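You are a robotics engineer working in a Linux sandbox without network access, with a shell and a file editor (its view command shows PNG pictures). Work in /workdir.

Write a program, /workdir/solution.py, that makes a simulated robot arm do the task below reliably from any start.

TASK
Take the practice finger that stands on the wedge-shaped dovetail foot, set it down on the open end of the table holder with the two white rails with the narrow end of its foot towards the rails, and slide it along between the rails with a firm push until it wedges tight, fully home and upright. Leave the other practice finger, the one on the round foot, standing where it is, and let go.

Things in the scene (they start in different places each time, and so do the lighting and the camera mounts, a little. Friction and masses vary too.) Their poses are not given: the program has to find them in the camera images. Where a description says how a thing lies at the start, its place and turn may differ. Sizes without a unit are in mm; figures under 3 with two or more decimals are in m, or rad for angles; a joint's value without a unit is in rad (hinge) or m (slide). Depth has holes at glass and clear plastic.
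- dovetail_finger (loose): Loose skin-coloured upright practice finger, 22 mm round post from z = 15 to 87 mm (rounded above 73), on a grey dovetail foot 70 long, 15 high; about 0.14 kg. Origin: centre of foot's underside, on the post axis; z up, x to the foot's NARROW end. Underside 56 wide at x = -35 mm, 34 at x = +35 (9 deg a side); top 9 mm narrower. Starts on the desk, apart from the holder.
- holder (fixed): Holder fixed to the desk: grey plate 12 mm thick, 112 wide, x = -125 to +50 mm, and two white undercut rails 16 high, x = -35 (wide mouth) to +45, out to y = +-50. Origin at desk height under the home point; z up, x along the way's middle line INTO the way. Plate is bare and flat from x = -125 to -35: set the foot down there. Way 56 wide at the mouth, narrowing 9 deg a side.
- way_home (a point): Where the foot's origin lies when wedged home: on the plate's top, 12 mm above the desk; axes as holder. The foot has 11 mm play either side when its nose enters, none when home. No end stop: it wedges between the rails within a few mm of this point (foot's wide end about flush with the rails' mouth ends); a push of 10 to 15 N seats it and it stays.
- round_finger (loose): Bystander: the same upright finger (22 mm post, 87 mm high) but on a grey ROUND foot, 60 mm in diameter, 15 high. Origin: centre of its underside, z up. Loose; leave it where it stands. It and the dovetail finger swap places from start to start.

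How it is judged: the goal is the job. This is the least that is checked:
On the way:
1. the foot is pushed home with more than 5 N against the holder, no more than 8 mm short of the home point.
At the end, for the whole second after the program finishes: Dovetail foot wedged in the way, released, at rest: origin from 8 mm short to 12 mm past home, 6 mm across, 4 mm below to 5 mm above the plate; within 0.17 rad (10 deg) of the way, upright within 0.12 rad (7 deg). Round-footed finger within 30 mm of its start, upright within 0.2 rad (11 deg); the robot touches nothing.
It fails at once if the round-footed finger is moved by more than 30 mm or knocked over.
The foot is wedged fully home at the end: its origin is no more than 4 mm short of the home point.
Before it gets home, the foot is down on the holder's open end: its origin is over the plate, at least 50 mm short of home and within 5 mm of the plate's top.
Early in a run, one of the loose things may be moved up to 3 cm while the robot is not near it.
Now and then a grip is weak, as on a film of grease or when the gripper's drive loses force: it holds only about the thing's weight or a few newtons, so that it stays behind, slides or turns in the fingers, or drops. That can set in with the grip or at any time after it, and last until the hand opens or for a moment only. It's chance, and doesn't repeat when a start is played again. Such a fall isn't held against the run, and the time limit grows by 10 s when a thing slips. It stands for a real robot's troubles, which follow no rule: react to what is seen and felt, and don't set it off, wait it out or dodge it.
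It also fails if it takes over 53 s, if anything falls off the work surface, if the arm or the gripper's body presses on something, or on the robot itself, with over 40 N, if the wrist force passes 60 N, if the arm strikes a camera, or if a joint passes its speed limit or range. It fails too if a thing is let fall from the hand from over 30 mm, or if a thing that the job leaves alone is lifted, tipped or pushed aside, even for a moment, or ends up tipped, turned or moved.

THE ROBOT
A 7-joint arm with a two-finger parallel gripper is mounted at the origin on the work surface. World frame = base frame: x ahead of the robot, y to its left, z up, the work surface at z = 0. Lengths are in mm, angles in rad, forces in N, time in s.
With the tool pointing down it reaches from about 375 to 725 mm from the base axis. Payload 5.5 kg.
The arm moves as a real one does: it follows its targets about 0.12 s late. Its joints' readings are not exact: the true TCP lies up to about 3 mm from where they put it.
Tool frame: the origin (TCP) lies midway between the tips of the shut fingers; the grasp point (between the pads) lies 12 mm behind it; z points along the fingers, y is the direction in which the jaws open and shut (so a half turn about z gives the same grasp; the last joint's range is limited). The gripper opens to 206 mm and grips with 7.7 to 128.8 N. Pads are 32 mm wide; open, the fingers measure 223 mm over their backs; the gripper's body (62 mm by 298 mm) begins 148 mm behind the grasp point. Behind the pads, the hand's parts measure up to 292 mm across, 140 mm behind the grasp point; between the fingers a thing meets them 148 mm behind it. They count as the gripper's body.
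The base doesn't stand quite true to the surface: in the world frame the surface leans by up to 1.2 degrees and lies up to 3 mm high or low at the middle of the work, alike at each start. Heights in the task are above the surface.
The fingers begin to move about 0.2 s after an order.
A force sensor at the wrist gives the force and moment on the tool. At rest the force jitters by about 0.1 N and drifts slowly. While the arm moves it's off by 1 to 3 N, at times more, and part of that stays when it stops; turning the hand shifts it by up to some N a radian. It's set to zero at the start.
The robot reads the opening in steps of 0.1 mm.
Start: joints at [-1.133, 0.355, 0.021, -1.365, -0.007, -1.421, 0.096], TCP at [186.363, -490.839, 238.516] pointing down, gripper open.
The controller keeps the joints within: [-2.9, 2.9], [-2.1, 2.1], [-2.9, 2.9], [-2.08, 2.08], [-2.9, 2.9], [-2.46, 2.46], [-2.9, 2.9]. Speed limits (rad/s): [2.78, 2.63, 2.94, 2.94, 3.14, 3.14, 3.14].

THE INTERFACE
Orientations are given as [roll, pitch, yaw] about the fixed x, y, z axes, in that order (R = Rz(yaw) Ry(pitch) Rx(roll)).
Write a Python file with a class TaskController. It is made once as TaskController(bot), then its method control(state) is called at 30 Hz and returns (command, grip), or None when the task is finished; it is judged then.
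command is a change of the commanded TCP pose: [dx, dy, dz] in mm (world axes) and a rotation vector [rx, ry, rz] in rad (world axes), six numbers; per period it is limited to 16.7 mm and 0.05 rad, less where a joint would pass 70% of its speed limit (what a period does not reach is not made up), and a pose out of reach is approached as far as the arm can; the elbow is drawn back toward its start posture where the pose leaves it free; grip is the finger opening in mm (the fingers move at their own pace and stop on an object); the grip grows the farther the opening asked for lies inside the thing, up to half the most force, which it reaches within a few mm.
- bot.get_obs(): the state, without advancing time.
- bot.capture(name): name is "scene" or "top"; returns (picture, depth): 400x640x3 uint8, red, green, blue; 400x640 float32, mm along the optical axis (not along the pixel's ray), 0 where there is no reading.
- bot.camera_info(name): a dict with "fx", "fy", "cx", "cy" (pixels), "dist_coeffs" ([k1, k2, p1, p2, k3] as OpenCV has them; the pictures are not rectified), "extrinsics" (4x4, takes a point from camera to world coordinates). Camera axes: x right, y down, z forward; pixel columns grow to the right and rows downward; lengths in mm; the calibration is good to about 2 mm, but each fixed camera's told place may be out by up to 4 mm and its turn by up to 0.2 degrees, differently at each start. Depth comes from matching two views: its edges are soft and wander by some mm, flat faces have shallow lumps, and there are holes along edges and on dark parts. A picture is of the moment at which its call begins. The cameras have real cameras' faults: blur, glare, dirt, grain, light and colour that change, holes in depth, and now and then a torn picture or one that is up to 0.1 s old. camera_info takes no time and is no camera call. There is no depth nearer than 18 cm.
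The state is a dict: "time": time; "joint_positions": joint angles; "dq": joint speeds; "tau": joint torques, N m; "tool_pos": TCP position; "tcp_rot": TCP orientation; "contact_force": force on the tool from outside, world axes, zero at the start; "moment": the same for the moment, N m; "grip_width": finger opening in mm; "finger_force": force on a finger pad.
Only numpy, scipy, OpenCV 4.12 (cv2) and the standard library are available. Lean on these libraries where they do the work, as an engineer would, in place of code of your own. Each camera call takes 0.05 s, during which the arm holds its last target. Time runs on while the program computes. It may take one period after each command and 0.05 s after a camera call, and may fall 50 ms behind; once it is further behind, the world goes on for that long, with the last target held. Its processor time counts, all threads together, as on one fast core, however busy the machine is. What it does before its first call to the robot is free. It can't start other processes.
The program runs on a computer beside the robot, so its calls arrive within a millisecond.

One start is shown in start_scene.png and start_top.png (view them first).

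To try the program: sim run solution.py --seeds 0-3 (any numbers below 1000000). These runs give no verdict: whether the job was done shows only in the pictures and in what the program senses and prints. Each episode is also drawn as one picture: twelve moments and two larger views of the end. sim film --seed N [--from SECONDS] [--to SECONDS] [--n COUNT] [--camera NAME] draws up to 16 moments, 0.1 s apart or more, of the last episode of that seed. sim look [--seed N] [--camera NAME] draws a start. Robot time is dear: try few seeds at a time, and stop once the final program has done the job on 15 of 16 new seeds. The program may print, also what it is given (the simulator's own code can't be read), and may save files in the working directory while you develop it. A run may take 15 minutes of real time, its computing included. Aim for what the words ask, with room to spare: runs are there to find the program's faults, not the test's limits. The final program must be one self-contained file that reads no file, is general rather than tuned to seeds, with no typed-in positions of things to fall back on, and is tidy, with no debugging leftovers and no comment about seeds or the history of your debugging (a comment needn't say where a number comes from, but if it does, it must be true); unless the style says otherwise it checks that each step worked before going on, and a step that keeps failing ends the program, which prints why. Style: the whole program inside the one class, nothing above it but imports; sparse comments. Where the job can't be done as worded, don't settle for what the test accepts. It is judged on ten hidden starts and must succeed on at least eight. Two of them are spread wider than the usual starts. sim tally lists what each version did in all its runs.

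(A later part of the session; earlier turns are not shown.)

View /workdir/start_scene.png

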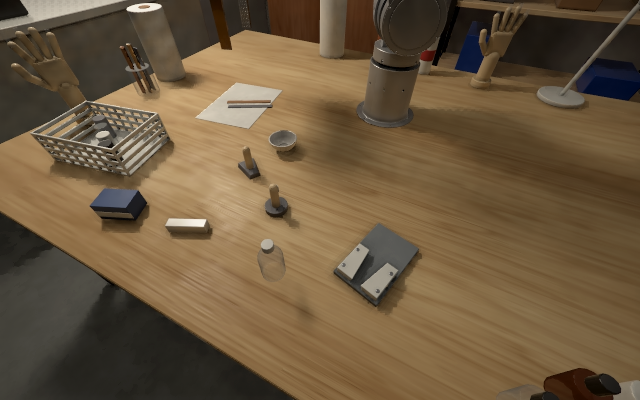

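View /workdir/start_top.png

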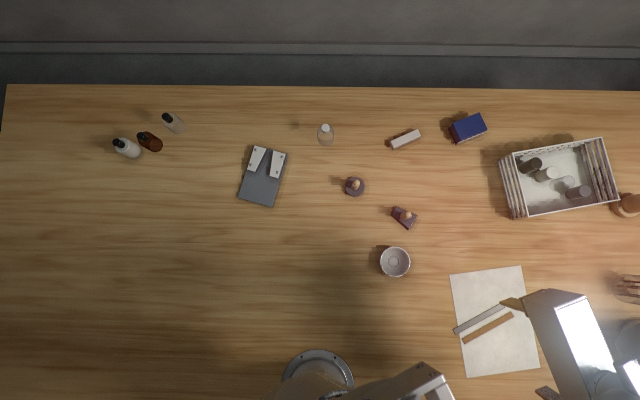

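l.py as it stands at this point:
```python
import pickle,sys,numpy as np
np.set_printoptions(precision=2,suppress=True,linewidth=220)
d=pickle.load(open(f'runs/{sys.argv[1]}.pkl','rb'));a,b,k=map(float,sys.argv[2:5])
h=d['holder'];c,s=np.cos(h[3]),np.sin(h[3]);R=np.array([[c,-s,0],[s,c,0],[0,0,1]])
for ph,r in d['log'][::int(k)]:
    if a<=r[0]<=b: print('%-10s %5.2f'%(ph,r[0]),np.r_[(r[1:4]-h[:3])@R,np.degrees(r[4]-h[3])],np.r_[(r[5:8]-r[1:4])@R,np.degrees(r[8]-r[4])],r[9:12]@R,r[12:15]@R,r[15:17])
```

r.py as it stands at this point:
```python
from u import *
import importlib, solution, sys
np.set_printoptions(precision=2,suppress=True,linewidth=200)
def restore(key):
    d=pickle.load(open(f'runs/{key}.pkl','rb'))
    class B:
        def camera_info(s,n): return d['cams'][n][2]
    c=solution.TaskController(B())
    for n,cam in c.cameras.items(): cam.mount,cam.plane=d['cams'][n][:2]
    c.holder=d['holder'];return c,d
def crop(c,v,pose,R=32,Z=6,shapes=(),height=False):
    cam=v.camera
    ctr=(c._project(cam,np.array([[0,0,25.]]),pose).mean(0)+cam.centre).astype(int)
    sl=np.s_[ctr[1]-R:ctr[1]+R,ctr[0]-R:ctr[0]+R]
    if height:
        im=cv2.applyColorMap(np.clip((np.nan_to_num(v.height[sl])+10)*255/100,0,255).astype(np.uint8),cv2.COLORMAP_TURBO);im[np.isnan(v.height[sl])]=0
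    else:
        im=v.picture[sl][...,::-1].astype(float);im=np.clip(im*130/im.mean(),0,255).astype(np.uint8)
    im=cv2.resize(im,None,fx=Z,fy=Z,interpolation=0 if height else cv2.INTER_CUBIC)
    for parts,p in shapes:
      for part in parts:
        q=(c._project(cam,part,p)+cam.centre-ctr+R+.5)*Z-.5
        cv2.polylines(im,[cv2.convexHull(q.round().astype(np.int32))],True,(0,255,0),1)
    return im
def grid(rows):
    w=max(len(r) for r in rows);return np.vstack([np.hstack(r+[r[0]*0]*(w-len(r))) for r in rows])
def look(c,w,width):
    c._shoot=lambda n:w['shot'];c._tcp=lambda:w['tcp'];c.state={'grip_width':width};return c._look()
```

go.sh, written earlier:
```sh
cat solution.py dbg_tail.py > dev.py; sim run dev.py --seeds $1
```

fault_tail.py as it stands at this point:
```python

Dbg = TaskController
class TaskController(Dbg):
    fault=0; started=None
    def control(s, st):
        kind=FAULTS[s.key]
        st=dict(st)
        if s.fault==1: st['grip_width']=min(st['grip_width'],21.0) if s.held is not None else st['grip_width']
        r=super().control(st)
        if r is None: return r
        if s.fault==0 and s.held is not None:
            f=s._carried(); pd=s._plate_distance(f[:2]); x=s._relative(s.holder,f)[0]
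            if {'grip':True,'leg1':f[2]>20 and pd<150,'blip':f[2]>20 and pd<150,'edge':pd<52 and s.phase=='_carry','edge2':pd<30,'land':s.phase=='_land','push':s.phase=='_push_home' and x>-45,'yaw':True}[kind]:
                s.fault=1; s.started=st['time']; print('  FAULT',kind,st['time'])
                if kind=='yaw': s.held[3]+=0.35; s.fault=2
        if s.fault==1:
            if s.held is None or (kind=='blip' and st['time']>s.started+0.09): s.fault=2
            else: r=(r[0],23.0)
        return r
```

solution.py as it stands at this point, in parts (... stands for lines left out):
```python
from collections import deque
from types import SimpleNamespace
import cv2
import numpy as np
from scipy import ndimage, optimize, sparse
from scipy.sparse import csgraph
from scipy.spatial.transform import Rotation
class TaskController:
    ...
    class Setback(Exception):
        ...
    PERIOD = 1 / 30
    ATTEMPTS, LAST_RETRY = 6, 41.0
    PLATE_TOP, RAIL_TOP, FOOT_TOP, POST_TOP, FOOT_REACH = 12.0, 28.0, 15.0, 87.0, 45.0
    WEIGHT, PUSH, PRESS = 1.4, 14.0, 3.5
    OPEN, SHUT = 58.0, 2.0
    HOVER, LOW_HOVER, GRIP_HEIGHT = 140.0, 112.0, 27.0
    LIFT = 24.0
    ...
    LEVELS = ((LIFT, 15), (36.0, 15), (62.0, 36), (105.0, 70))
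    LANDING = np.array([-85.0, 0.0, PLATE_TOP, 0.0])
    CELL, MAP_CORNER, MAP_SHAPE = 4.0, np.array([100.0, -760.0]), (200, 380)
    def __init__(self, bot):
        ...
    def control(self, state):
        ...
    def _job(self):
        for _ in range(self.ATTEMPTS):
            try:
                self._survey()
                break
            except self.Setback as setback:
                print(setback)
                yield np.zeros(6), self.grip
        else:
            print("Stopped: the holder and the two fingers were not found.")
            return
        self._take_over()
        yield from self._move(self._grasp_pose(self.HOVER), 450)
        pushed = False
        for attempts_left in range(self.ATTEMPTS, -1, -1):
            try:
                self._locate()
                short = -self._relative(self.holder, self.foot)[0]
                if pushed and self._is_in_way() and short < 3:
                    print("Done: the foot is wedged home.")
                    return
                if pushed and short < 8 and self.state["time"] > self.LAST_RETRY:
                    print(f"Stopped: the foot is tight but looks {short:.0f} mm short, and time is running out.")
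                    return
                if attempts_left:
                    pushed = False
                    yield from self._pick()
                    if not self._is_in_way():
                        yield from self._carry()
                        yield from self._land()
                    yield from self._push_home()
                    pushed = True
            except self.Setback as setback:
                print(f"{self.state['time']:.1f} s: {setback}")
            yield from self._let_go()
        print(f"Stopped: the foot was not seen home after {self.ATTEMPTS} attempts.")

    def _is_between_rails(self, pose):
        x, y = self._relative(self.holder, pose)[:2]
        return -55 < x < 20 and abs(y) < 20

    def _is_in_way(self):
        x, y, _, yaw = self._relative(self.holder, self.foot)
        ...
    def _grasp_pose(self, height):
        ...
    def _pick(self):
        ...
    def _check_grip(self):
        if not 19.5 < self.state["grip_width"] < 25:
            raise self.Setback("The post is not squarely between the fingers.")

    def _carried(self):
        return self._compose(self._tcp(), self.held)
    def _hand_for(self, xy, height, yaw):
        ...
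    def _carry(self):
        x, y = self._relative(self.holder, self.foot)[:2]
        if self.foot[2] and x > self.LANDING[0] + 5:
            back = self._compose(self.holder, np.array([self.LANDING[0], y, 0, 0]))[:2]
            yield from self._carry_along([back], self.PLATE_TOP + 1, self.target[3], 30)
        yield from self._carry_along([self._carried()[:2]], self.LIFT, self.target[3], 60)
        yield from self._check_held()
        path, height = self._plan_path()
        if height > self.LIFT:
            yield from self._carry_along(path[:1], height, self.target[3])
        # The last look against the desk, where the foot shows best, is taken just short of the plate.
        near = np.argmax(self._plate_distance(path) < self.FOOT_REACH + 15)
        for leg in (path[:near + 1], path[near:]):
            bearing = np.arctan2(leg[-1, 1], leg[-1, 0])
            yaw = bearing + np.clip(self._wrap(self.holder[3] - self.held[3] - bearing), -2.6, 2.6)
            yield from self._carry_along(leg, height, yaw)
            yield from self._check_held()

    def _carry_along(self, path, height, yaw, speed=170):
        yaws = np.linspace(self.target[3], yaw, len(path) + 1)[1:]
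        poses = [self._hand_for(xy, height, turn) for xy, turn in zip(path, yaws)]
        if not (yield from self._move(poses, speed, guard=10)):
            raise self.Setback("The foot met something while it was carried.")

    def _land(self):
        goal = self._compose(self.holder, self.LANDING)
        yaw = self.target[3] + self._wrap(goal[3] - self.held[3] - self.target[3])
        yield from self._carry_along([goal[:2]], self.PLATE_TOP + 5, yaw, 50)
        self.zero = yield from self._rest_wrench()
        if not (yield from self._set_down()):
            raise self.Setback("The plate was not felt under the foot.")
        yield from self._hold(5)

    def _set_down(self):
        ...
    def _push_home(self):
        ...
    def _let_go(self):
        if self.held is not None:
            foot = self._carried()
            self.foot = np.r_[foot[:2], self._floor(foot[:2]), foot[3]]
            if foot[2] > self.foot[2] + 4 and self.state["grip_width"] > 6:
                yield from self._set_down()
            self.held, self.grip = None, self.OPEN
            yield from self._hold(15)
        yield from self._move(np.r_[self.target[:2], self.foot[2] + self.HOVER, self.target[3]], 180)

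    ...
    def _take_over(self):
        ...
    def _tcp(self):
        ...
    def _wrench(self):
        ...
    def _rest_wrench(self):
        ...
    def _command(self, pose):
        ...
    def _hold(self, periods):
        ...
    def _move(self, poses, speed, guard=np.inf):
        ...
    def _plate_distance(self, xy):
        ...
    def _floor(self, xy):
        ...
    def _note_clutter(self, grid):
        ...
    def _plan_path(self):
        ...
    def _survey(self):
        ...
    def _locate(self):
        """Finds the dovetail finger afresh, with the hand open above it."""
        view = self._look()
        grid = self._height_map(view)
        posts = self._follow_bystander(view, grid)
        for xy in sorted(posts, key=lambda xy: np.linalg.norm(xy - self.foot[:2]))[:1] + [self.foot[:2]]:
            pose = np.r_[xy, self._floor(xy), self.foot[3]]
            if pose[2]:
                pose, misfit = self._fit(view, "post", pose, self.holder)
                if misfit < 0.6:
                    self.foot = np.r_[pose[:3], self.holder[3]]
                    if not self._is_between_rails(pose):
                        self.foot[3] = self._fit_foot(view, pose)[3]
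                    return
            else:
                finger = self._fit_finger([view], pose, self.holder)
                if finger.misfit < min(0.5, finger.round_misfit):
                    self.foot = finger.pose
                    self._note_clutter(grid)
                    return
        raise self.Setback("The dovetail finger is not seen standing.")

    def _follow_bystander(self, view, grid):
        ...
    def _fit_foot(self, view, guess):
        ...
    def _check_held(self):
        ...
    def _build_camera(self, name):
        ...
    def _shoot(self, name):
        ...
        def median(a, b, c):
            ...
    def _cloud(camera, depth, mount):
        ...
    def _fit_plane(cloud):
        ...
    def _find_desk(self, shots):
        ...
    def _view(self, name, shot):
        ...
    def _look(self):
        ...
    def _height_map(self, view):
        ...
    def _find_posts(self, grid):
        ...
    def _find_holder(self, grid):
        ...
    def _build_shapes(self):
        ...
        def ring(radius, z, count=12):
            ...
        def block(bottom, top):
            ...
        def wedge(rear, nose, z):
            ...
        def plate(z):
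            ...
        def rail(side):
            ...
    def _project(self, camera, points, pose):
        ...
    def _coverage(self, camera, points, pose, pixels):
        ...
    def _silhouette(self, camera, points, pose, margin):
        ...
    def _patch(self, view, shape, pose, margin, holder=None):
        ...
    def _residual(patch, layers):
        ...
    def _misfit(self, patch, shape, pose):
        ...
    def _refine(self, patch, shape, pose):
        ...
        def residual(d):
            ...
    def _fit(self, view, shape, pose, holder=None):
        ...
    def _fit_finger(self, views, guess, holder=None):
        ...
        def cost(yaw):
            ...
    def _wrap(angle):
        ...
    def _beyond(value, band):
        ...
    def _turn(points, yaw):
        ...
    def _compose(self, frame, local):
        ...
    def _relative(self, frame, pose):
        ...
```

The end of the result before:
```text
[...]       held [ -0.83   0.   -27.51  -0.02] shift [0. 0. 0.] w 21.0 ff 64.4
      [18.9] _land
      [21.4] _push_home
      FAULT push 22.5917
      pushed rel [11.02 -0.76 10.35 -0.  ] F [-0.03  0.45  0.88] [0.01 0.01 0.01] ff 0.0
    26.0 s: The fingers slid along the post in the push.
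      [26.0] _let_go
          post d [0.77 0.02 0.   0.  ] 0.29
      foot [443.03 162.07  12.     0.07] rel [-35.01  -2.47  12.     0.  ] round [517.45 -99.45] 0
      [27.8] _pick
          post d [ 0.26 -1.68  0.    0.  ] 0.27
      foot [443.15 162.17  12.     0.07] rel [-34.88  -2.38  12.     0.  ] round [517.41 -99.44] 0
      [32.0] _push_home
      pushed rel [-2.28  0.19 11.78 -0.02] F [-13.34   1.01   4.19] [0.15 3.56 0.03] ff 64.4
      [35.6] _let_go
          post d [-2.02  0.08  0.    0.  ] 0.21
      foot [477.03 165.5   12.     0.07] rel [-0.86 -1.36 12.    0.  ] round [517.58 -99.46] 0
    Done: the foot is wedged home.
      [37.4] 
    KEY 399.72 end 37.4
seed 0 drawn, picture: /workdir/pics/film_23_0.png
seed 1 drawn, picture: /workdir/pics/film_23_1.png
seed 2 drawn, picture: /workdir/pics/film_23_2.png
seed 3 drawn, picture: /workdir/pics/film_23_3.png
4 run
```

```bash
cd /workdir; python3 l.py 399.72 6.0 7 2 | cut -c1-140; python3 - <<'E'
from r import *
c,d=restore('386.44');row=[];hr=[]
for w in d['views'][6:10]:
    v=look(c,w,w['width']);p=c._compose(c.holder,np.array([-100,-20,12,0.]))
    row.append(crop(c,v,p,R=45,Z=5));hr.append(crop(c,v,p,R=45,Z=5,height=True))
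cv2.imwrite('t.png',grid([row,hr]))
E
```

View /workdir/t.png

```text
_pick       6.06 [ -31.92 -445.61   27.14  -82.5 ] [ 0.79  0.03 -0.14  0.01] [-0.11 -0.24 -0.16] [-0.01 -0.03 -0.  ] [58.06  0.  ]
_pick       6.12 [ -31.42 -445.84   27.45  -82.5 ] [ 0.3   0.27 -0.45  0.01] [ 0.18 -0.17 -0.54] [-0.01 -0.04 -0.  ] [53.51  0.  ]
_pick       6.19 [ -31.03 -445.99   27.68  -82.49] [-0.1   0.42 -0.68  0.  ] [ 0.46 -0.02 -0.1 ] [-0.02 -0.04  0.01] [46.75  0.  ]
_pick       6.26 [ -30.8  -446.08   27.85  -82.49] [-0.32  0.51 -0.85  0.  ] [ 0.33  0.   -0.09] [-0.02 -0.04  0.01] [39.54  0.  ]
_pick       6.33 [ -30.72 -446.12   27.95  -82.49] [-0.41  0.55 -0.95  0.  ] [ 0.18 -0.07 -0.19] [-0.01 -0.03 -0.  ] [32.05  0.  ]
_pick       6.39 [ -30.7  -446.17   28.03  -82.49] [-0.43  0.59 -1.03  0.  ] [-0.34 -0.02 -0.4 ] [-0.01  0.03  0.  ] [24.7   0.02]
_pick       6.46 [ -30.67 -446.23   28.11  -82.49] [-0.45  0.66 -1.11  0.  ] [ 0.25 -0.18 -0.73] [-0.02  0.02 -0.  ] [21.02 64.4 ]
_pick       6.53 [ -30.64 -446.25   28.06  -82.49] [-0.49  0.68 -1.06  0.01] [-1.3   2.06  9.29] [0.6  0.53 0.  ] [21.02 64.39]
_carry      6.59 [ -30.53 -446.33   28.05  -82.49] [-0.59  0.75 -0.67  0.01] [-1.83  2.35 10.55] [ 0.68  0.83 -0.03] [21.02 64.39]
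_let_go     6.66 [ -30.5  -446.32   27.95  -82.49] [ 0.03 -0.07 -0.24 -0.  ] [0.63 0.06 1.05] [-0.08 -0.2  -0.  ] [21.61 13.71]
_let_go     6.72 [ -30.16 -446.5    27.93  -82.48] [-0.31  0.11 -0.22 -0.01] [-0.14  0.17 -0.91] [0.01 0.06 0.  ] [21.76  9.69]
_let_go     6.79 [ -29.23 -447.04   28.06  -82.47] [-1.24  0.66 -0.35 -0.02] [ 0.1   0.11 -1.22] [ 0.01 -0.    0.  ] [21.76  9.48]
_let_go     6.86 [ -28.55 -447.5    28.17  -82.47] [-1.92  1.11 -0.46 -0.02] [-0.1   0.05 -1.28] [ 0.01 -0.02  0.  ] [21.76  9.46]
_let_go     6.92 [ -28.46 -447.78   28.2   -82.49] [-2.01  1.39 -0.49  0.  ] [ 0.13 -0.13 -0.34] [-0.01 -0.06 -0.02] [30.43  0.  ]
_let_go     6.99 [ -28.69 -447.95   28.2   -82.51] [-1.78  1.56 -0.49  0.02] [ 0.29 -0.68 -0.46] [-0.04 -0.08  0.01] [45.42  0.  ]
```

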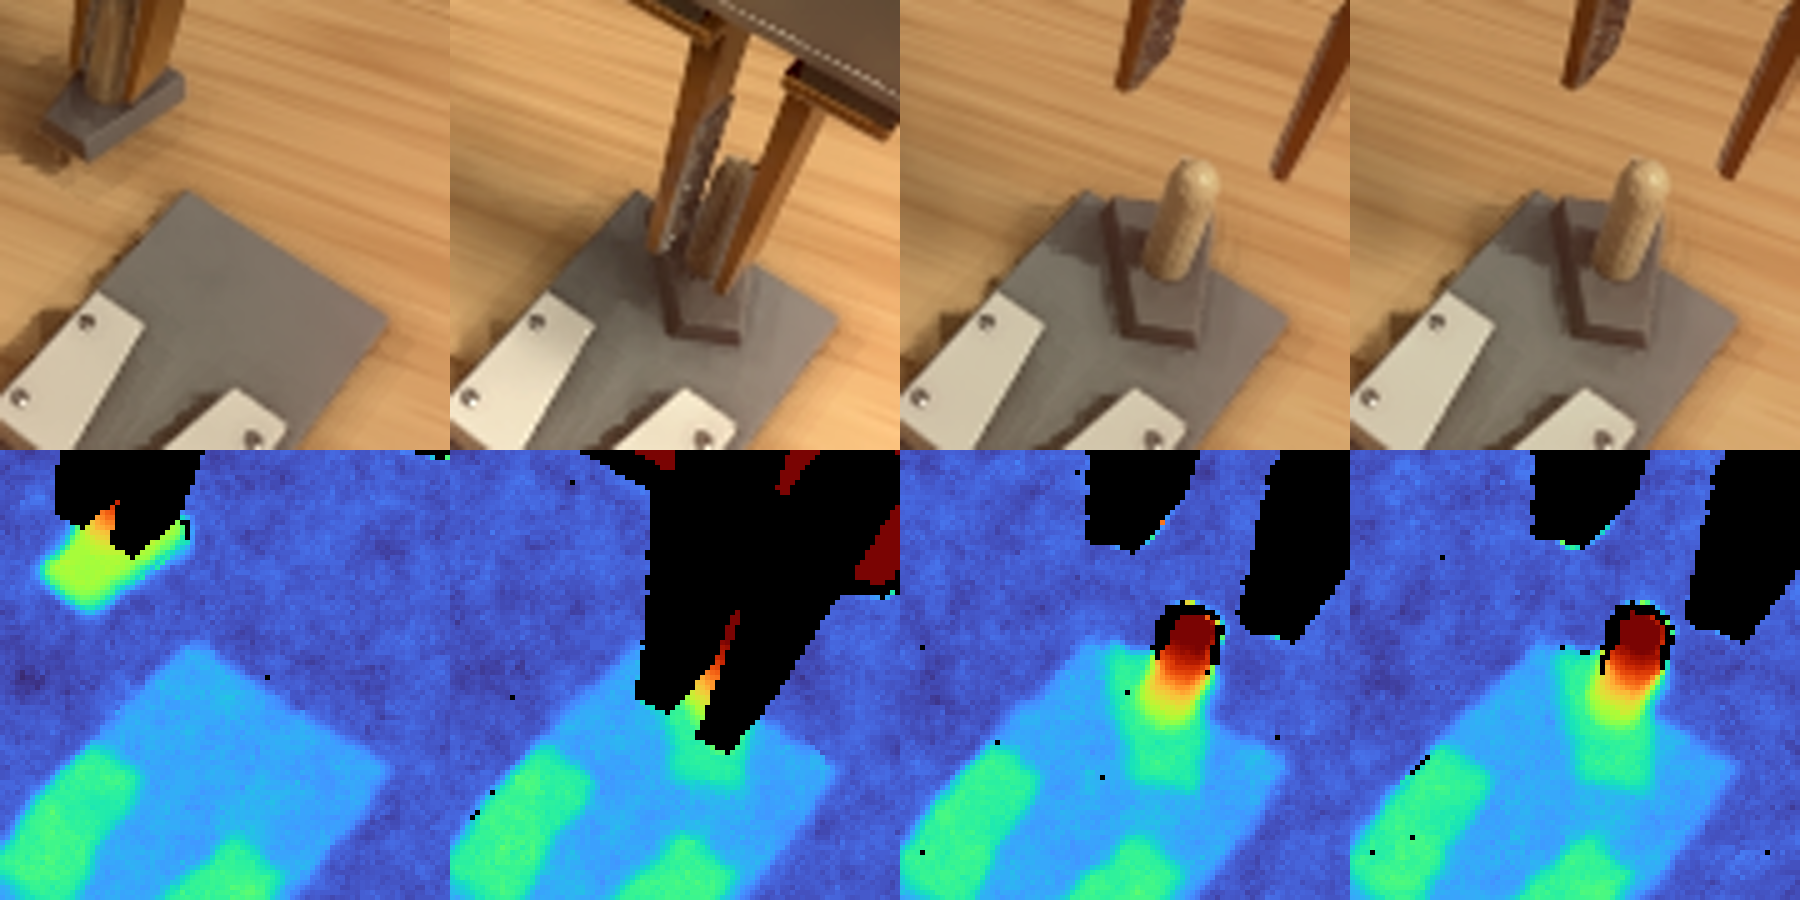

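```bash
cd /workdir; python3 - <<'E'
s=open('solution.py').read()
def rep(a,b):
    global s
    assert s.count(a)==1,a
    s=s.replace(a,b)
def between(a,b,new):
    global s
    i=s.index(a);j=s.index(b,i);s=s[:i]+new+s[j:]
between('''            if pose[2]:
''','''        raise self.Setback("The dovetail finger is not seen''','''            if self._is_between_rails(pose):
                # The rails hide the foot's sides here, but also hold its yaw.
                pose, misfit = self._fit(view, "post", np.r_[pose[:3], self.holder[3]], self.holder)
                seen = misfit < 0.65
            else:
                finger = self._fit_finger([view], pose, self.holder)
                pose, seen = finger.pose, finger.misfit < min(0.55, finger.round_misfit)
            if seen:
                self.foot = pose
                if not pose[2]:
                    self._note_clutter(grid)
                return
''')
rep('''        yield from self._carry_along([self._carried()[:2]], self.LIFT, self.target[3], 60)
''','''        yield from self._carry_along([self._carried()[:2]], self.LIFT, self.target[3], speed=60, guard=30)
''')
rep("self.PLATE_TOP + 1, self.target[3], 30)","self.PLATE_TOP + 1, self.target[3], speed=30, guard=30)")
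rep("self.PLATE_TOP + 5, yaw, 50)","self.PLATE_TOP + 5, yaw, speed=50)")
rep("yaw, speed=170):","yaw, speed=170, guard=10):")
rep("speed, guard=10)):\n            raise","speed, guard)):\n            raise")
rep('''            raise self.Setback("The post is not squarely between the fingers.")
''','''            raise self.Setback("The post is not squarely between the fingers.")
        if self.state["finger_force"] < 25:
            raise self.Setback("The grip has gone weak.")
''')
between("        pushed = False\n        for attempts_left","    def _is_between_rails",'''        pushed, shortfall = False, np.inf
        for attempts_left in range(self.ATTEMPTS, -1, -1):
            try:
                self._locate()
                if pushed and self._is_between_rails(self.foot):
                    before, shortfall = shortfall, -self._relative(self.holder, self.foot)[0]
                    if shortfall < 3:
                        print("Done: the foot is wedged home.")
                        return
                    if shortfall < 6 and (before - shortfall < 1.5 or self.state["time"] > self.LAST_RETRY):
                        print(f"Stopped: the foot is tight, but looks {shortfall:.1f} mm short of home.")
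                        return
                if attempts_left:
                    pushed = False
                    yield from self._pick()
                    if not self._is_in_way():
                        yield from self._carry()
                        yield from self._land()
                    yield from self._push_home()
                    pushed = True
            except self.Setback as setback:
                print(f"{self.state['time']:.1f} s: {setback}")
            yield from self._let_go()
        print(f"Stopped: the foot was not seen home after {self.ATTEMPTS} attempts.")

''')
rep("6, 41.0","6, 40.0")
rep('''        yield from self._move(np.r_[self.target[:2], self.foot[2] + self.HOVER, self.target[3]], 180)
''','''        # A hand that is up already goes higher, in case it was in the camera's way.
        height = np.clip(self.target[2] + 40, self.foot[2] + self.HOVER, 240)
        yield from self._move(np.r_[self.target[:2], height, self.target[3]], 180)
''')
open('solution.py','w').write(s)
s=open('fault_tail.py').read()
rep("        r=super().control(st)","        if s.fault==1 and s.held is not None: st['finger_force']=64.\n        r=super().control(st)")
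open('fault_tail.py','w').write(s)
E
python3 - <<'E'
from r import *
c,d=restore('386.44');row=[]
for w in d['views'][8:12]:
    c.foot=w['foot'];c.bystander=w['bystander'];c.clutter=d['clutter'];v=look(c,w,w['width']);c._locate();print(c._relative(c.holder,c.foot));f=c._fit_finger([v],c.foot,c.holder);print(f)
E
sh go.sh 4-11 | grep -v "holder d\|finger 0\|  \[.*\] _\|dovetail d"
```

```text
[-99.15  -0.32  12.     0.56]
namespace(pose=array([585.43, 207.91,  12.  ,   0.28]), misfit=np.float64(0.08607277286003467), round_pose=array([583.49, 206.92,  12.  ,   0.28]), round_misfit=np.float64(0.34406418987256293))
[-99.25  -0.4   12.     0.57]
namespace(pose=array([585.37, 207.84,  12.  ,   0.29]), misfit=np.float64(0.08478255511725884), round_pose=array([584.65, 207.37,  12.  ,   0.29]), round_misfit=np.float64(0.3419229059052485))
[-99.51  -0.56  12.     0.56]
namespace(pose=array([585.04, 207.77,  12.  ,   0.28]), misfit=np.float64(0.07695470467932317), round_pose=array([583.05, 207.04,  12.  ,   0.28]), round_misfit=np.float64(0.37076114265331195))
[-98.28  -0.12  12.     0.56]
namespace(pose=array([586.29, 207.85,  12.  ,   0.28]), misfit=np.float64(0.08563306448399759), round_pose=array([584.9 , 206.94,  12.  ,   0.28]), round_misfit=np.float64(0.345713029629278))
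seed 4: ran (23.46 s, 0.24 s of it while the program computed)
  peaks (forces smoothed over 0.04 s; joint_speed as a share of its limit): {'wrist_N': 15.09, 'joint_speed': 0.21}
  printed:
      holder [657.01 266.09   0.    -0.29] foot [ 544.75 -354.59    0.      5.78] round [ 546.26 -109.47]
      foot [ 545.75 -357.62    0.      5.79] rel [  73.87 -629.24    0.     -0.2 ] round [ 547.12 -111.41] 0
      foot [ 545.8  -357.58    0.      5.79] rel [  73.9  -629.18    0.     -0.2 ] round [ 547.19 -111.42] 0
      held [ -0.6    0.   -27.41   0.03] shift [-0.31 -0.57  0.  ] w 21.0 ff 64.4
      path h 24.0 len 728
      held [ -4.62   0.   -27.41   0.03] shift [ 0.68  1.99 -0.  ] w 21.0 ff 64.4
      held [ -4.62   0.   -27.41   0.03] shift [0. 0. 0.] w 21.0 ff 64.4
      pushed rel [ 0.02  0.87 11.93  0.05] F [-14.38   1.59   4.26] [ 1.46  3.55 -0.01] ff 64.4
          post d [-4.3   0.12  0.    0.  ] 0.05
      foot [655.3  266.59  12.    -0.29] rel [-1.78 -0.01 12.    0.  ] round [ 547.09 -111.47] 0
    Done: the foot is wedged home.
      [22.0] 
    KEY 377.42 end 22.0
seed 5: ran (24.17 s, 0.34 s of it while the program computed)
  peaks (forces smoothed over 0.04 s; joint_speed as a share of its limit): {'wrist_N': 17.95, 'joint_speed': 0.46}
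  printed:
      holder [595.   300.71   0.    -0.15] foot [ 569.72 -128.09    0.      2.08] round [ 501.5  -251.59]
      foot [ 570.69 -128.28    0.      2.07] rel [  38.07 -427.99    0.      2.22] round [ 502.8  -251.93] 0
      foot [ 545.   -116.82    0.      2.07] rel [  10.99 -420.38    0.      2.22] round [ 502.8  -251.93] 0
      foot [ 544.77 -116.81    0.      2.08] rel [  10.76 -420.4     0.      2.22] round [ 503.1  -251.81] 0
      held [  1.27   0.   -27.43   0.01] shift [ 3.74  2.08 -0.05] w 21.0 ff 64.4
      path h 24.0 len 468
      held [ -0.24   0.   -27.43   0.01] shift [-0.47 -2.96 -0.  ] w 21.0 ff 64.4
      held [ -0.24   0.   -28.93   0.01] shift [0. 0. 0.] w 21.0 ff 64.4
      pushed rel [ 3.55 -1.65 14.81  0.01] F [-13.68  -1.22   8.47] [ 0.09  4.32 -0.03] ff 64.4
          post d [-3.88  0.89  0.    0.  ] 0.15
      foot [593.62 301.06  12.    -0.15] rel [-1.42  0.15 12.    0.  ] round [ 502.76 -252.37] 0
    Done: the foot is wedged home.
      [22.7] 
    KEY 385.51 end 22.7
seed 6: ran (21.56 s, 0.34 s of it while the program computed)
  peaks (forces smoothed over 0.04 s; joint_speed as a share of its limit): {'wrist_N': 15.53, 'joint_speed': 0.35}
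  printed:
      holder [582.24 233.19   0.    -0.08] foot [584.48 -61.59   0.     4.92] round [ 589.53 -287.95]
      foot [585.15 -60.9    0.     4.91] rel [  27.81 -292.79    0.     -1.29] round [ 589.89 -288.12] 0
      foot [585.2  -60.95   0.     4.91] rel [  27.86 -292.83    0.     -1.29] round [ 589.7  -288.15] 0
      held [  0.35   0.   -27.4    0.02] shift [ 1.95  0.39 -0.02] w 21.0 ff 64.4
      path h 24.0 len 359
      held [ -1.3    0.   -27.4    0.02] shift [0.09 0.8  0.  ] w 21.0 ff 64.4
      held [ -1.3    0.   -27.4    0.02] shift [0. 0. 0.] w 21.0 ff 64.4
      pushed rel [ 0.25  0.15 12.45  0.02] F [-14.35   2.8    5.02] [ 1.18  3.93 -0.02] ff 64.4
          post d [-2.28  0.26  0.    0.  ] 0.07
      foot [580.92 233.45  12.    -0.08] rel [-1.34  0.15 12.    0.  ] round [ 589.79 -288.05] 0
    Done: the foot is wedged home.
      [20.1] 
    KEY 413.57 end 20.1
seed 7: ran (29.19 s, 0.31 s of it while the program computed)
  peaks (forces smoothed over 0.04 s; joint_speed as a share of its limit): {'wrist_N': 23.42, 'joint_speed': 0.26}
  printed:
      holder [546.21  90.11   0.    -0.19] foot [ 605.08 -288.27    0.      0.52] round [475.57 -41.2 ]
      foot [ 603.74 -288.27    0.      0.52] rel [ 127.83 -360.75    0.      0.71] round [474.74 -40.84] 0
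      foot [ 603.74 -288.26    0.      0.52] rel [ 127.83 -360.74    0.      0.71] round [474.68 -40.78] 0
      held [ -0.57   0.   -27.44  -0.01] shift [-1.56  2.71  0.04] w 21.0 ff 64.4
      path h 24.0 len 540
      held [ -2.13   0.   -27.44  -0.  ] shift [-0.33 -1.79 -0.  ] w 21.0 ff 64.4
      held [ -2.13   0.   -27.44  -0.  ] shift [0. 0. 0.] w 21.0 ff 64.4
      pushed rel [-3.1  -0.91 12.22 -0.01] F [-13.33   0.29   4.73] [ 0.76  3.43 -0.  ] ff 64.4
          post d [-2.83 -1.27  0.    0.  ] 0.02
      foot [543.07  90.06  12.    -0.19] rel [-3.07 -0.63 12.    0.  ] round [474.67 -40.87] 0
          post d [-3.38 -1.01  0.    0.  ] 0.02
      foot [543.1   90.08  12.    -0.19] rel [-3.05 -0.62 12.    0.  ] round [474.6  -40.91] 0
      pushed rel [-2.7  -0.89 12.05  0.  ] F [-16.08  -1.78   9.18] [ 0.17  4.88 -0.03] ff 64.4
          post d [-2.23 -0.91  0.    0.  ] 0.02
      foot [543.14  90.03  12.    -0.19] rel [-3.   -0.66 12.    0.  ] round [474.67 -40.9 ] 0
    Done: the foot is wedged home.
      [27.7] 
    KEY 373.79 end 27.7
seed 8: ran (21.22 s, 0.38 s of it while the program computed)
  peaks (forces smoothed over 0.04 s; joint_speed as a share of its limit): {'wrist_N': 14.74, 'joint_speed': 0.27}
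  printed:
      holder [618.82 150.58   0.     0.2 ] foot [562.   -68.64   0.     5.82] round [ 482.46 -321.57]
      foot [577.05 -64.67   0.     5.81] rel [ -83.69 -202.67    0.     -0.68] round [ 482.88 -320.86] 0
      foot [577.02 -64.68   0.     5.81] rel [ -83.72 -202.67    0.     -0.68] round [ 482.84 -320.95] 0
      held [ -1.61   0.   -27.44  -0.03] shift [ 1.73  3.35 -0.01] w 21.0 ff 64.4
      path h 24.0 len 227
      held [ -1.61   0.   -27.44  -0.03] shift [0. 0. 0.] w 21.0 ff 64.4
      held [ -1.61   0.   -27.44  -0.03] shift [0. 0. 0.] w 21.0 ff 64.4
      pushed rel [-0.33  2.73 12.41 -0.05] F [-13.93  -3.1    4.62] [-1.39  3.45 -0.04] ff 64.4
          post d [ 0.67 -0.39  0.    0.  ] 0.07
      foot [617.7  150.64  12.     0.2 ] rel [-1.08  0.28 12.    0.  ] round [ 482.95 -320.81] 0
    Done: the foot is wedged home.
      [19.8] 
    KEY 407.59 end 19.8
seed 9: ran (31.71 s, 0.34 s of it while the program computed)
  peaks (forces smoothed over 0.04 s; joint_speed as a share of its limit): {'wrist_N': 21.34, 'joint_speed': 0.29}
  printed:
      holder [649.73 130.73   0.     0.2 ] foot [ 669.65 -160.17    0.      6.01] round [ 472.28 -314.96]
      foot [ 687.89 -152.19    0.      6.02] rel [ -17.87 -284.92    0.     -0.46] round [ 472.28 -314.96] 25
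      foot [ 687.79 -152.42    0.      6.02] rel [ -18.01 -285.13    0.     -0.46] round [ 472.28 -314.96] 25
    7.1 s: The grip has gone weak.
      foot [ 688.26 -147.04    0.      6.02] rel [ -16.5  -279.95    0.     -0.46] round [ 472.28 -314.96] 25
      foot [ 688.32 -147.05    0.      6.02] rel [ -16.43 -279.97    0.     -0.46] round [ 472.28 -314.96] 25
      held [  0.23   0.   -26.65   0.04] shift [1.43 5.36 0.02] w 21.0 ff 64.4
      path h 24.0 len 319
      held [ -0.52   0.   -26.65   0.04] shift [ 0.19 -1.17 -0.01] w 21.0 ff 64.4
      held [ -0.52   0.   -26.65   0.04] shift [0. 0. 0.] w 21.0 ff 64.4
      pushed rel [-0.48  0.26 11.56  0.03] F [-13.54   1.56   4.38] [-0.39  3.85  0.02] ff 64.4
          post d [-2.31 -1.47  0.    0.  ] 0.16
      foot [649.5 130.1  12.    0.2] rel [-0.34 -0.57 12.    0.  ] round [ 473.03 -314.17] 0
    Done: the foot is wedged home.
      [30.3] 
    KEY 384.83 end 30.3
seed 10: ran (22.91 s, 0.26 s of it while the program computed)
  peaks (forces smoothed over 0.04 s; joint_speed as a share of its limit): {'wrist_N': 19.36, 'joint_speed': 0.22}
  printed:
      holder [628.02 125.64   0.    -0.25] foot [ 530.77 -253.11    0.      0.54] round [ 542.06 -111.21]
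      foot [ 530.25 -254.24    0.      0.54] rel [  -2.62 -392.25    0.      0.78] round [ 542.15 -111.66] 0
      foot [ 530.29 -254.27    0.      0.54] rel [  -2.57 -392.27    0.      0.78] round [ 542.09 -111.62] 0
      held [ -1.38   0.   -27.42   0.  ] shift [-0.54  0.91  0.01] w 21.0 ff 64.4
      path h 24.0 len 540
      held [ -1.45   0.   -27.42   0.  ] shift [0.34 1.31 0.  ] w 21.0 ff 64.4
      held [ -1.45   0.   -27.42   0.  ] shift [0. 0. 0.] w 21.0 ff 64.4
      pushed rel [-1.47 -0.83 11.59 -0.01] F [-13.29  -0.81   4.35] [0.45 3.28 0.  ] ff 64.4
          post d [-3.84 -2.22  0.    0.  ] 0.07
      foot [626.04 125.55  12.    -0.25] rel [-1.89 -0.57 12.    0.  ] round [ 541.74 -111.75] 0
    Done: the foot is wedged home.
      [21.5] 
    KEY 412.47 end 21.5
seed 11: ran (24.07 s, 0.39 s of it while the program computed)
  peaks (forces smoothed over 0.04 s; joint_speed as a share of its limit): {'wrist_N': 16.74, 'joint_speed': 0.44}
  printed:
      holder [656.62 180.05   0.    -0.33] foot [ 540.65 -172.05    0.      2.6 ] round [ 576.82 -313.68]
      foot [ 532.23 -146.79    0.      2.59] rel [ -11.   -349.54    0.      2.92] round [ 576.88 -313.85] 0
      foot [ 532.27 -146.72    0.      2.59] rel [ -10.98 -349.45    0.      2.92] round [ 576.87 -313.85] 0
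      held [  1.62   0.   -27.43   0.36] shift [-0.7  -0.54  0.01] w 21.0 ff 64.4
      path h 24.0 len 384
      held [ -4.28   0.   -27.43   0.36] shift [-0.13 -0.16  0.  ] w 21.0 ff 64.4
      held [ -4.28   0.   -27.43   0.36] shift [0. 0. 0.] w 21.0 ff 64.4
      pushed rel [ 1.17  0.07 12.67  0.  ] F [-13.9    0.71   5.99] [ 1.58  3.31 -0.02] ff 64.4
          post d [-4.66 -0.89  0.    0.  ] 0.10
      foot [656.48 180.68  12.    -0.33] rel [-0.33  0.55 12.    0.  ] round [ 576.79 -313.88] 0
    Done: the foot is wedged home.
      [22.6] 
    KEY 383.87 end 22.6
seed 4 drawn, picture: /workdir/pics/film_31_4.png
seed 5 drawn, picture: /workdir/pics/film_31_5.png
seed 6 drawn, picture: /workdir/pics/film_31_6.png
seed 7 drawn, picture: /workdir/pics/film_31_7.png
seed 8 drawn, picture: /workdir/pics/film_31_8.png
seed 9 drawn, picture: /workdir/pics/film_31_9.png
seed 10 drawn, picture: /workdir/pics/film_31_10.png
seed 11 drawn, picture: /workdir/pics/film_31_11.png
8 run
```

```bash
cd /workdir; python3 rep.py 377.42 385.51 413.57 373.79 407.59 384.83 412.47 383.87 | sed 's/np.float64//g'; python3 l.py 385.51 13.5 21 5 | cut -c1-140
```

View /workdir/t.png

```text
377.42 {'_move': (5.9), '_pick': (3.2), '_carry': (4.4), '_land': (10.0), '_push_home': (16.7), '_let_go': (13.5), '': (2.0)} q7 0.05 0.91 track 0.7
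385.51 {'_move': (5.0), '_pick': (5.3), '_carry': (6.8), '_land': (5.9), '_push_home': (16.4), '_let_go': (19.3), '': (1.6)} q7 -2.18 0.74 track 1.3
413.57 {'_move': (3.8), '_pick': (2.2), '_carry': (5.1), '_land': (10.5), '_push_home': (17.7), '_let_go': (18.2), '': (2.6)} q7 0.1 1.42 track 0.8
373.79 {'_move': (4.1), '_pick': (7.5), '_carry': (3.5), '_land': (12.2), '_push_home': (24.7), '_let_go': (19.4), '': (1.3)} q7 -0.81 0.45 track 0.9
407.59 {'_move': (6.4), '_pick': (3.4), '_carry': (6.1), '_land': (10.3), '_push_home': (10.7), '_let_go': (11.3), '': (4.0)} q7 -0.03 0.54 track 0.9
384.83 {'_move': (5.1), '_pick': (4.3), '_carry': (4.9), '_let_go': (15.0), '_land': (10.4), '_push_home': (24.9), '': (2.3)} q7 -0.04 0.28 track 0.9
412.47 {'_move': (3.3), '_pick': (3.2), '_carry': (4.2), '_land': (16.6), '_push_home': (19.1), '_let_go': (14.4), '': (1.2)} q7 -0.86 0.57 track 1.1
383.87 {'_move': (4.2), '_pick': (4.3), '_carry': (4.0), '_land': (8.7), '_push_home': (14.0), '_let_go': (16.8), '': (0.9)} q7 -2.37 1.08 track 1.2
_carry     13.54 [-109.29  -19.7    54.77   -0.77] [11.56 15.41 -3.34  0.03] [-1.25 -1.94 -0.45] [-0.17  0.04  0.07] [21.02 64.4 ]
_carry     13.71 [-94.82   2.62  54.85  -0.32] [ 8.89 -2.94 -3.42 -0.42] [-0.8   0.75 -1.56] [ 0.1  -0.    0.04] [21.02 64.4 ]
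_carry     13.88 [-83.68   2.38  53.61  -0.66] [-1.08 -2.38 -2.18 -0.08] [ 0.51 -1.84 -1.02] [-0.11 -0.13  0.05] [21.02 64.4 ]
_carry     14.04 [-82.9    0.1   52.36  -0.8 ] [-1.86 -0.11 -0.93  0.06] [-0.4  -1.62 -0.93] [-0.13 -0.02  0.06] [21.02 64.4 ]
_land      14.21 [-85.44  -0.54  49.93  -0.7 ] [ 0.68  0.54  1.43 -0.04] [-0.71 -1.19 -1.2 ] [-0.1   0.01  0.04] [21.02 64.4 ]
_land      14.53 [-84.92  -1.19  51.45  -0.76] [ 0.16  1.19 -4.45  0.02] [-0.21 -1.32 -0.31] [-0.1  -0.06  0.06] [21.02 64.4 ]
_land      14.69 [-85.82  -1.03  47.77  -0.72] [ 1.06  1.02 -1.84 -0.02] [-0.36 -1.44 -1.26] [-0.1  -0.    0.06] [21.02 64.4 ]
_land      14.86 [-85.72  -1.37  45.64  -0.74] [0.96 1.37 0.28 0.  ] [-0.78 -1.76 -1.11] [-0.12  0.03  0.06] [21.02 64.4 ]
_land      15.03 [-84.7   -0.63  46.03  -0.75] [-0.06  0.63 -0.24  0.01] [-0.81 -1.4  -0.51] [-0.1   0.01  0.06] [21.02 64.4 ]
_land      15.19 [-84.62  -0.4   46.17  -0.74] [-0.14  0.4  -1.04  0.  ] [-1.31 -1.51 -0.56] [-0.1   0.04  0.07] [21.02 64.4 ]
_land      15.36 [-84.67  -0.44  45.42  -0.74] [-0.09  0.44 -0.95  0.  ] [-0.89 -1.57 -1.09] [-0.12  0.02  0.06] [21.02 64.4 ]
_land      15.53 [-84.64  -0.42  44.71  -0.74] [-0.12  0.42 -0.91  0.  ] [-1.07 -1.38 -1.12] [-0.13  0.    0.06] [21.02 64.4 ]
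_land      15.69 [-84.47  -0.39  44.29  -0.74] [-0.03  0.    0.33  0.  ] [-1.03 -1.68  5.59] [-0.24  0.39  0.08] [21.02 64.4 ]
_push_home 15.86 [-84.05  -0.41  44.91  -0.74] [ 0.86  0.03 -0.33  0.  ] [-0.49 -1.4  -1.03] [-0.1  -0.    0.06] [21.02 64.4 ]
_push_home 16.02 [-82.65  -0.94  44.91  -0.72] [ 5.67  0.56 -0.53 -0.02] [-1.7  -1.99 -1.82] [-0.16  0.11  0.06] [21.02 64.4 ]
_push_home 16.19 [-75.11  -0.11  47.16  -0.85] [ 4.49 -0.27 -2.98  0.11] [-0.6  -1.69 -1.1 ] [-0.14  0.    0.05] [21.02 64.4 ]
_push_home 16.36 [-68.03  -0.01  45.96  -0.82] [ 4.1  -0.37 -1.97  0.08] [-0.5  -1.58 -1.05] [-0.13 -0.03  0.05] [21.02 64.4 ]
_push_home 16.52 [-62.59  -0.89  44.29  -0.79] [ 5.12  0.5  -0.41  0.05] [-1.9  -1.73  5.33] [-0.19  0.67  0.05] [21.02 64.4 ]
_push_home 16.69 [-55.93  -0.58  44.44  -0.76] [ 4.7   0.2  -0.62  0.02] [-0.91 -1.15  0.27] [-0.12  0.12  0.06] [21.02 64.4 ]
_push_home 16.86 [-50.06  -0.73  44.34  -0.75] [ 4.8   0.35 -0.52  0.01] [-1.93 -1.85  3.87] [-0.16  0.51  0.08] [21.02 64.4 ]
_push_home 17.02 [-44.02  -0.69  44.35  -0.74] [ 4.78  0.3  -0.49  0.  ] [-1.94 -1.63  4.11] [-0.19  0.48  0.06] [21.02 64.4 ]
_push_home 17.19 [-38.08  -0.7   44.35  -0.74] [ 4.38  0.31 -0.43  0.  ] [-1.28 -1.28  3.46] [-0.16  0.49  0.06] [21.02 64.4 ]
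_push_home 17.36 [-32.6   -0.74  44.35  -0.75] [ 3.66  0.35 -0.38  0.01] [-1.77 -1.35  4.17] [-0.14  0.5   0.05] [21.02 64.4 ]
_push_home 17.52 [-28.01  -0.76  44.37  -0.75] [ 3.11  0.38 -0.36  0.01] [-1.49 -1.75  3.38] [-0.18  0.43  0.06] [21.02 64.4 ]
_push_home 17.69 [-24.16  -0.78  44.38  -0.74] [ 2.79  0.39 -0.38  0.  ] [-1.76 -1.58  2.34] [-0.17  0.39  0.06] [21.02 64.4 ]
_push_home 17.86 [-20.68  -0.75  44.39  -0.74] [ 2.41  0.37 -0.42 -0.  ] [-1.56 -1.98  1.96] [-0.18  0.39  0.04] [21.02 64.4 ]
_push_home 18.02 [-17.64  -0.75  44.37  -0.74] [ 2.13  0.36 -0.42 -0.  ] [-1.1  -1.24  3.21] [-0.17  0.42  0.05] [21.02 64.4 ]
_push_home 18.19 [-14.94  -0.75  44.38  -0.74] [ 1.75  0.37 -0.41  0.  ] [-1.83 -1.62  3.44] [-0.17  0.45  0.07] [21.02 64.4 ]
_push_home 18.36 [-12.67  -0.75  44.39  -0.74] [ 1.43  0.37 -0.41 -0.  ] [-1.8  -1.26  2.95] [-0.15  0.43  0.07] [21.02 64.4 ]
_push_home 18.52 [-10.79  -0.76  44.4   -0.72] [ 1.34  0.38 -0.4  -0.02] [-1.18 -1.53  2.75] [-0.16  0.39  0.06] [21.02 64.4 ]
_push_home 18.69 [-9.03 -0.76 44.41 -0.71] [ 1.33  0.38 -0.42 -0.03] [-1.57 -1.41  2.71] [-0.15  0.42  0.07] [21.02 64.4 ]
_push_home 18.86 [-7.24 -0.75 44.4  -0.7 ] [ 1.32  0.37 -0.42 -0.04] [-1.54 -1.52  2.83] [-0.18  0.39  0.05] [21.02 64.4 ]
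_push_home 19.02 [-5.45 -0.75 44.41 -0.69] [ 1.29  0.37 -0.42 -0.05] [-1.56 -1.58  2.93] [-0.17  0.42  0.06] [21.02 64.4 ]
_push_home 19.19 [-3.78 -0.89 44.39 -0.71] [ 1.31  0.5  -0.39 -0.03] [-2.4  -2.    3.26] [-0.36  0.61  0.11] [21.02 64.4 ]
_push_home 19.36 [-2.19 -1.09 44.36 -0.72] [ 1.35  0.67 -0.34  0.01] [-2.57 -2.76  3.54] [-0.68  0.78  0.11] [21.02 64.4 ]
_push_home 19.52 [-0.65 -1.26 44.33 -0.72] [ 1.41  0.69 -0.27  0.11] [-2.79 -4.52  3.02] [-1.05  0.97  0.16] [21.02 64.4 ]
_push_home 19.69 [ 0.75 -1.43 44.25 -0.68] [ 1.51  0.64 -0.2   0.2 ] [-4.2  -4.62  2.58] [-1.22  1.42  0.13] [21.02 64.4 ]
_push_home 19.86 [ 1.81 -1.5  44.08 -0.55] [ 1.75  0.49 -0.07  0.14] [-5.54 -4.48  1.95] [-1.12  1.83  0.15] [21.02 64.4 ]
_push_home 20.02 [ 2.72 -1.58 43.92 -0.45] [1.98 0.35 0.03 0.17] [-6.44 -4.16  1.88] [-1.02  2.18  0.16] [21.02 64.4 ]
_push_home 20.19 [ 3.49 -1.64 43.78 -0.32] [2.18 0.24 0.12 0.13] [-7.67 -3.62  2.15] [-0.89  2.54  0.13] [21.02 64.4 ]
_push_home 20.36 [ 3.74 -1.64 43.74 -0.24] [2.54 0.12 0.25 0.08] [-11.5   -3.73   5.55] [-0.93  3.59  0.1 ] [21.02 64.4 ]
_push_home 20.52 [ 3.76 -1.64 43.74 -0.21] [ 2.81 -0.01  0.39  0.05] [-12.76  -3.39   5.22] [-0.87  3.9   0.08] [21.02 64.41]
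_push_home 20.69 [ 3.78 -1.65 43.74 -0.18] [ 2.98 -0.1   0.53  0.03] [-13.39  -3.33   5.41] [-0.77  4.07  0.05] [21.02 64.4 ]
_push_home 20.86 [ 3.78 -1.66 43.74 -0.16] [ 3.08 -0.16  0.71  0.  ] [-14.18  -2.78   7.07] [-0.68  4.24  0.04] [21.02 64.41]
```

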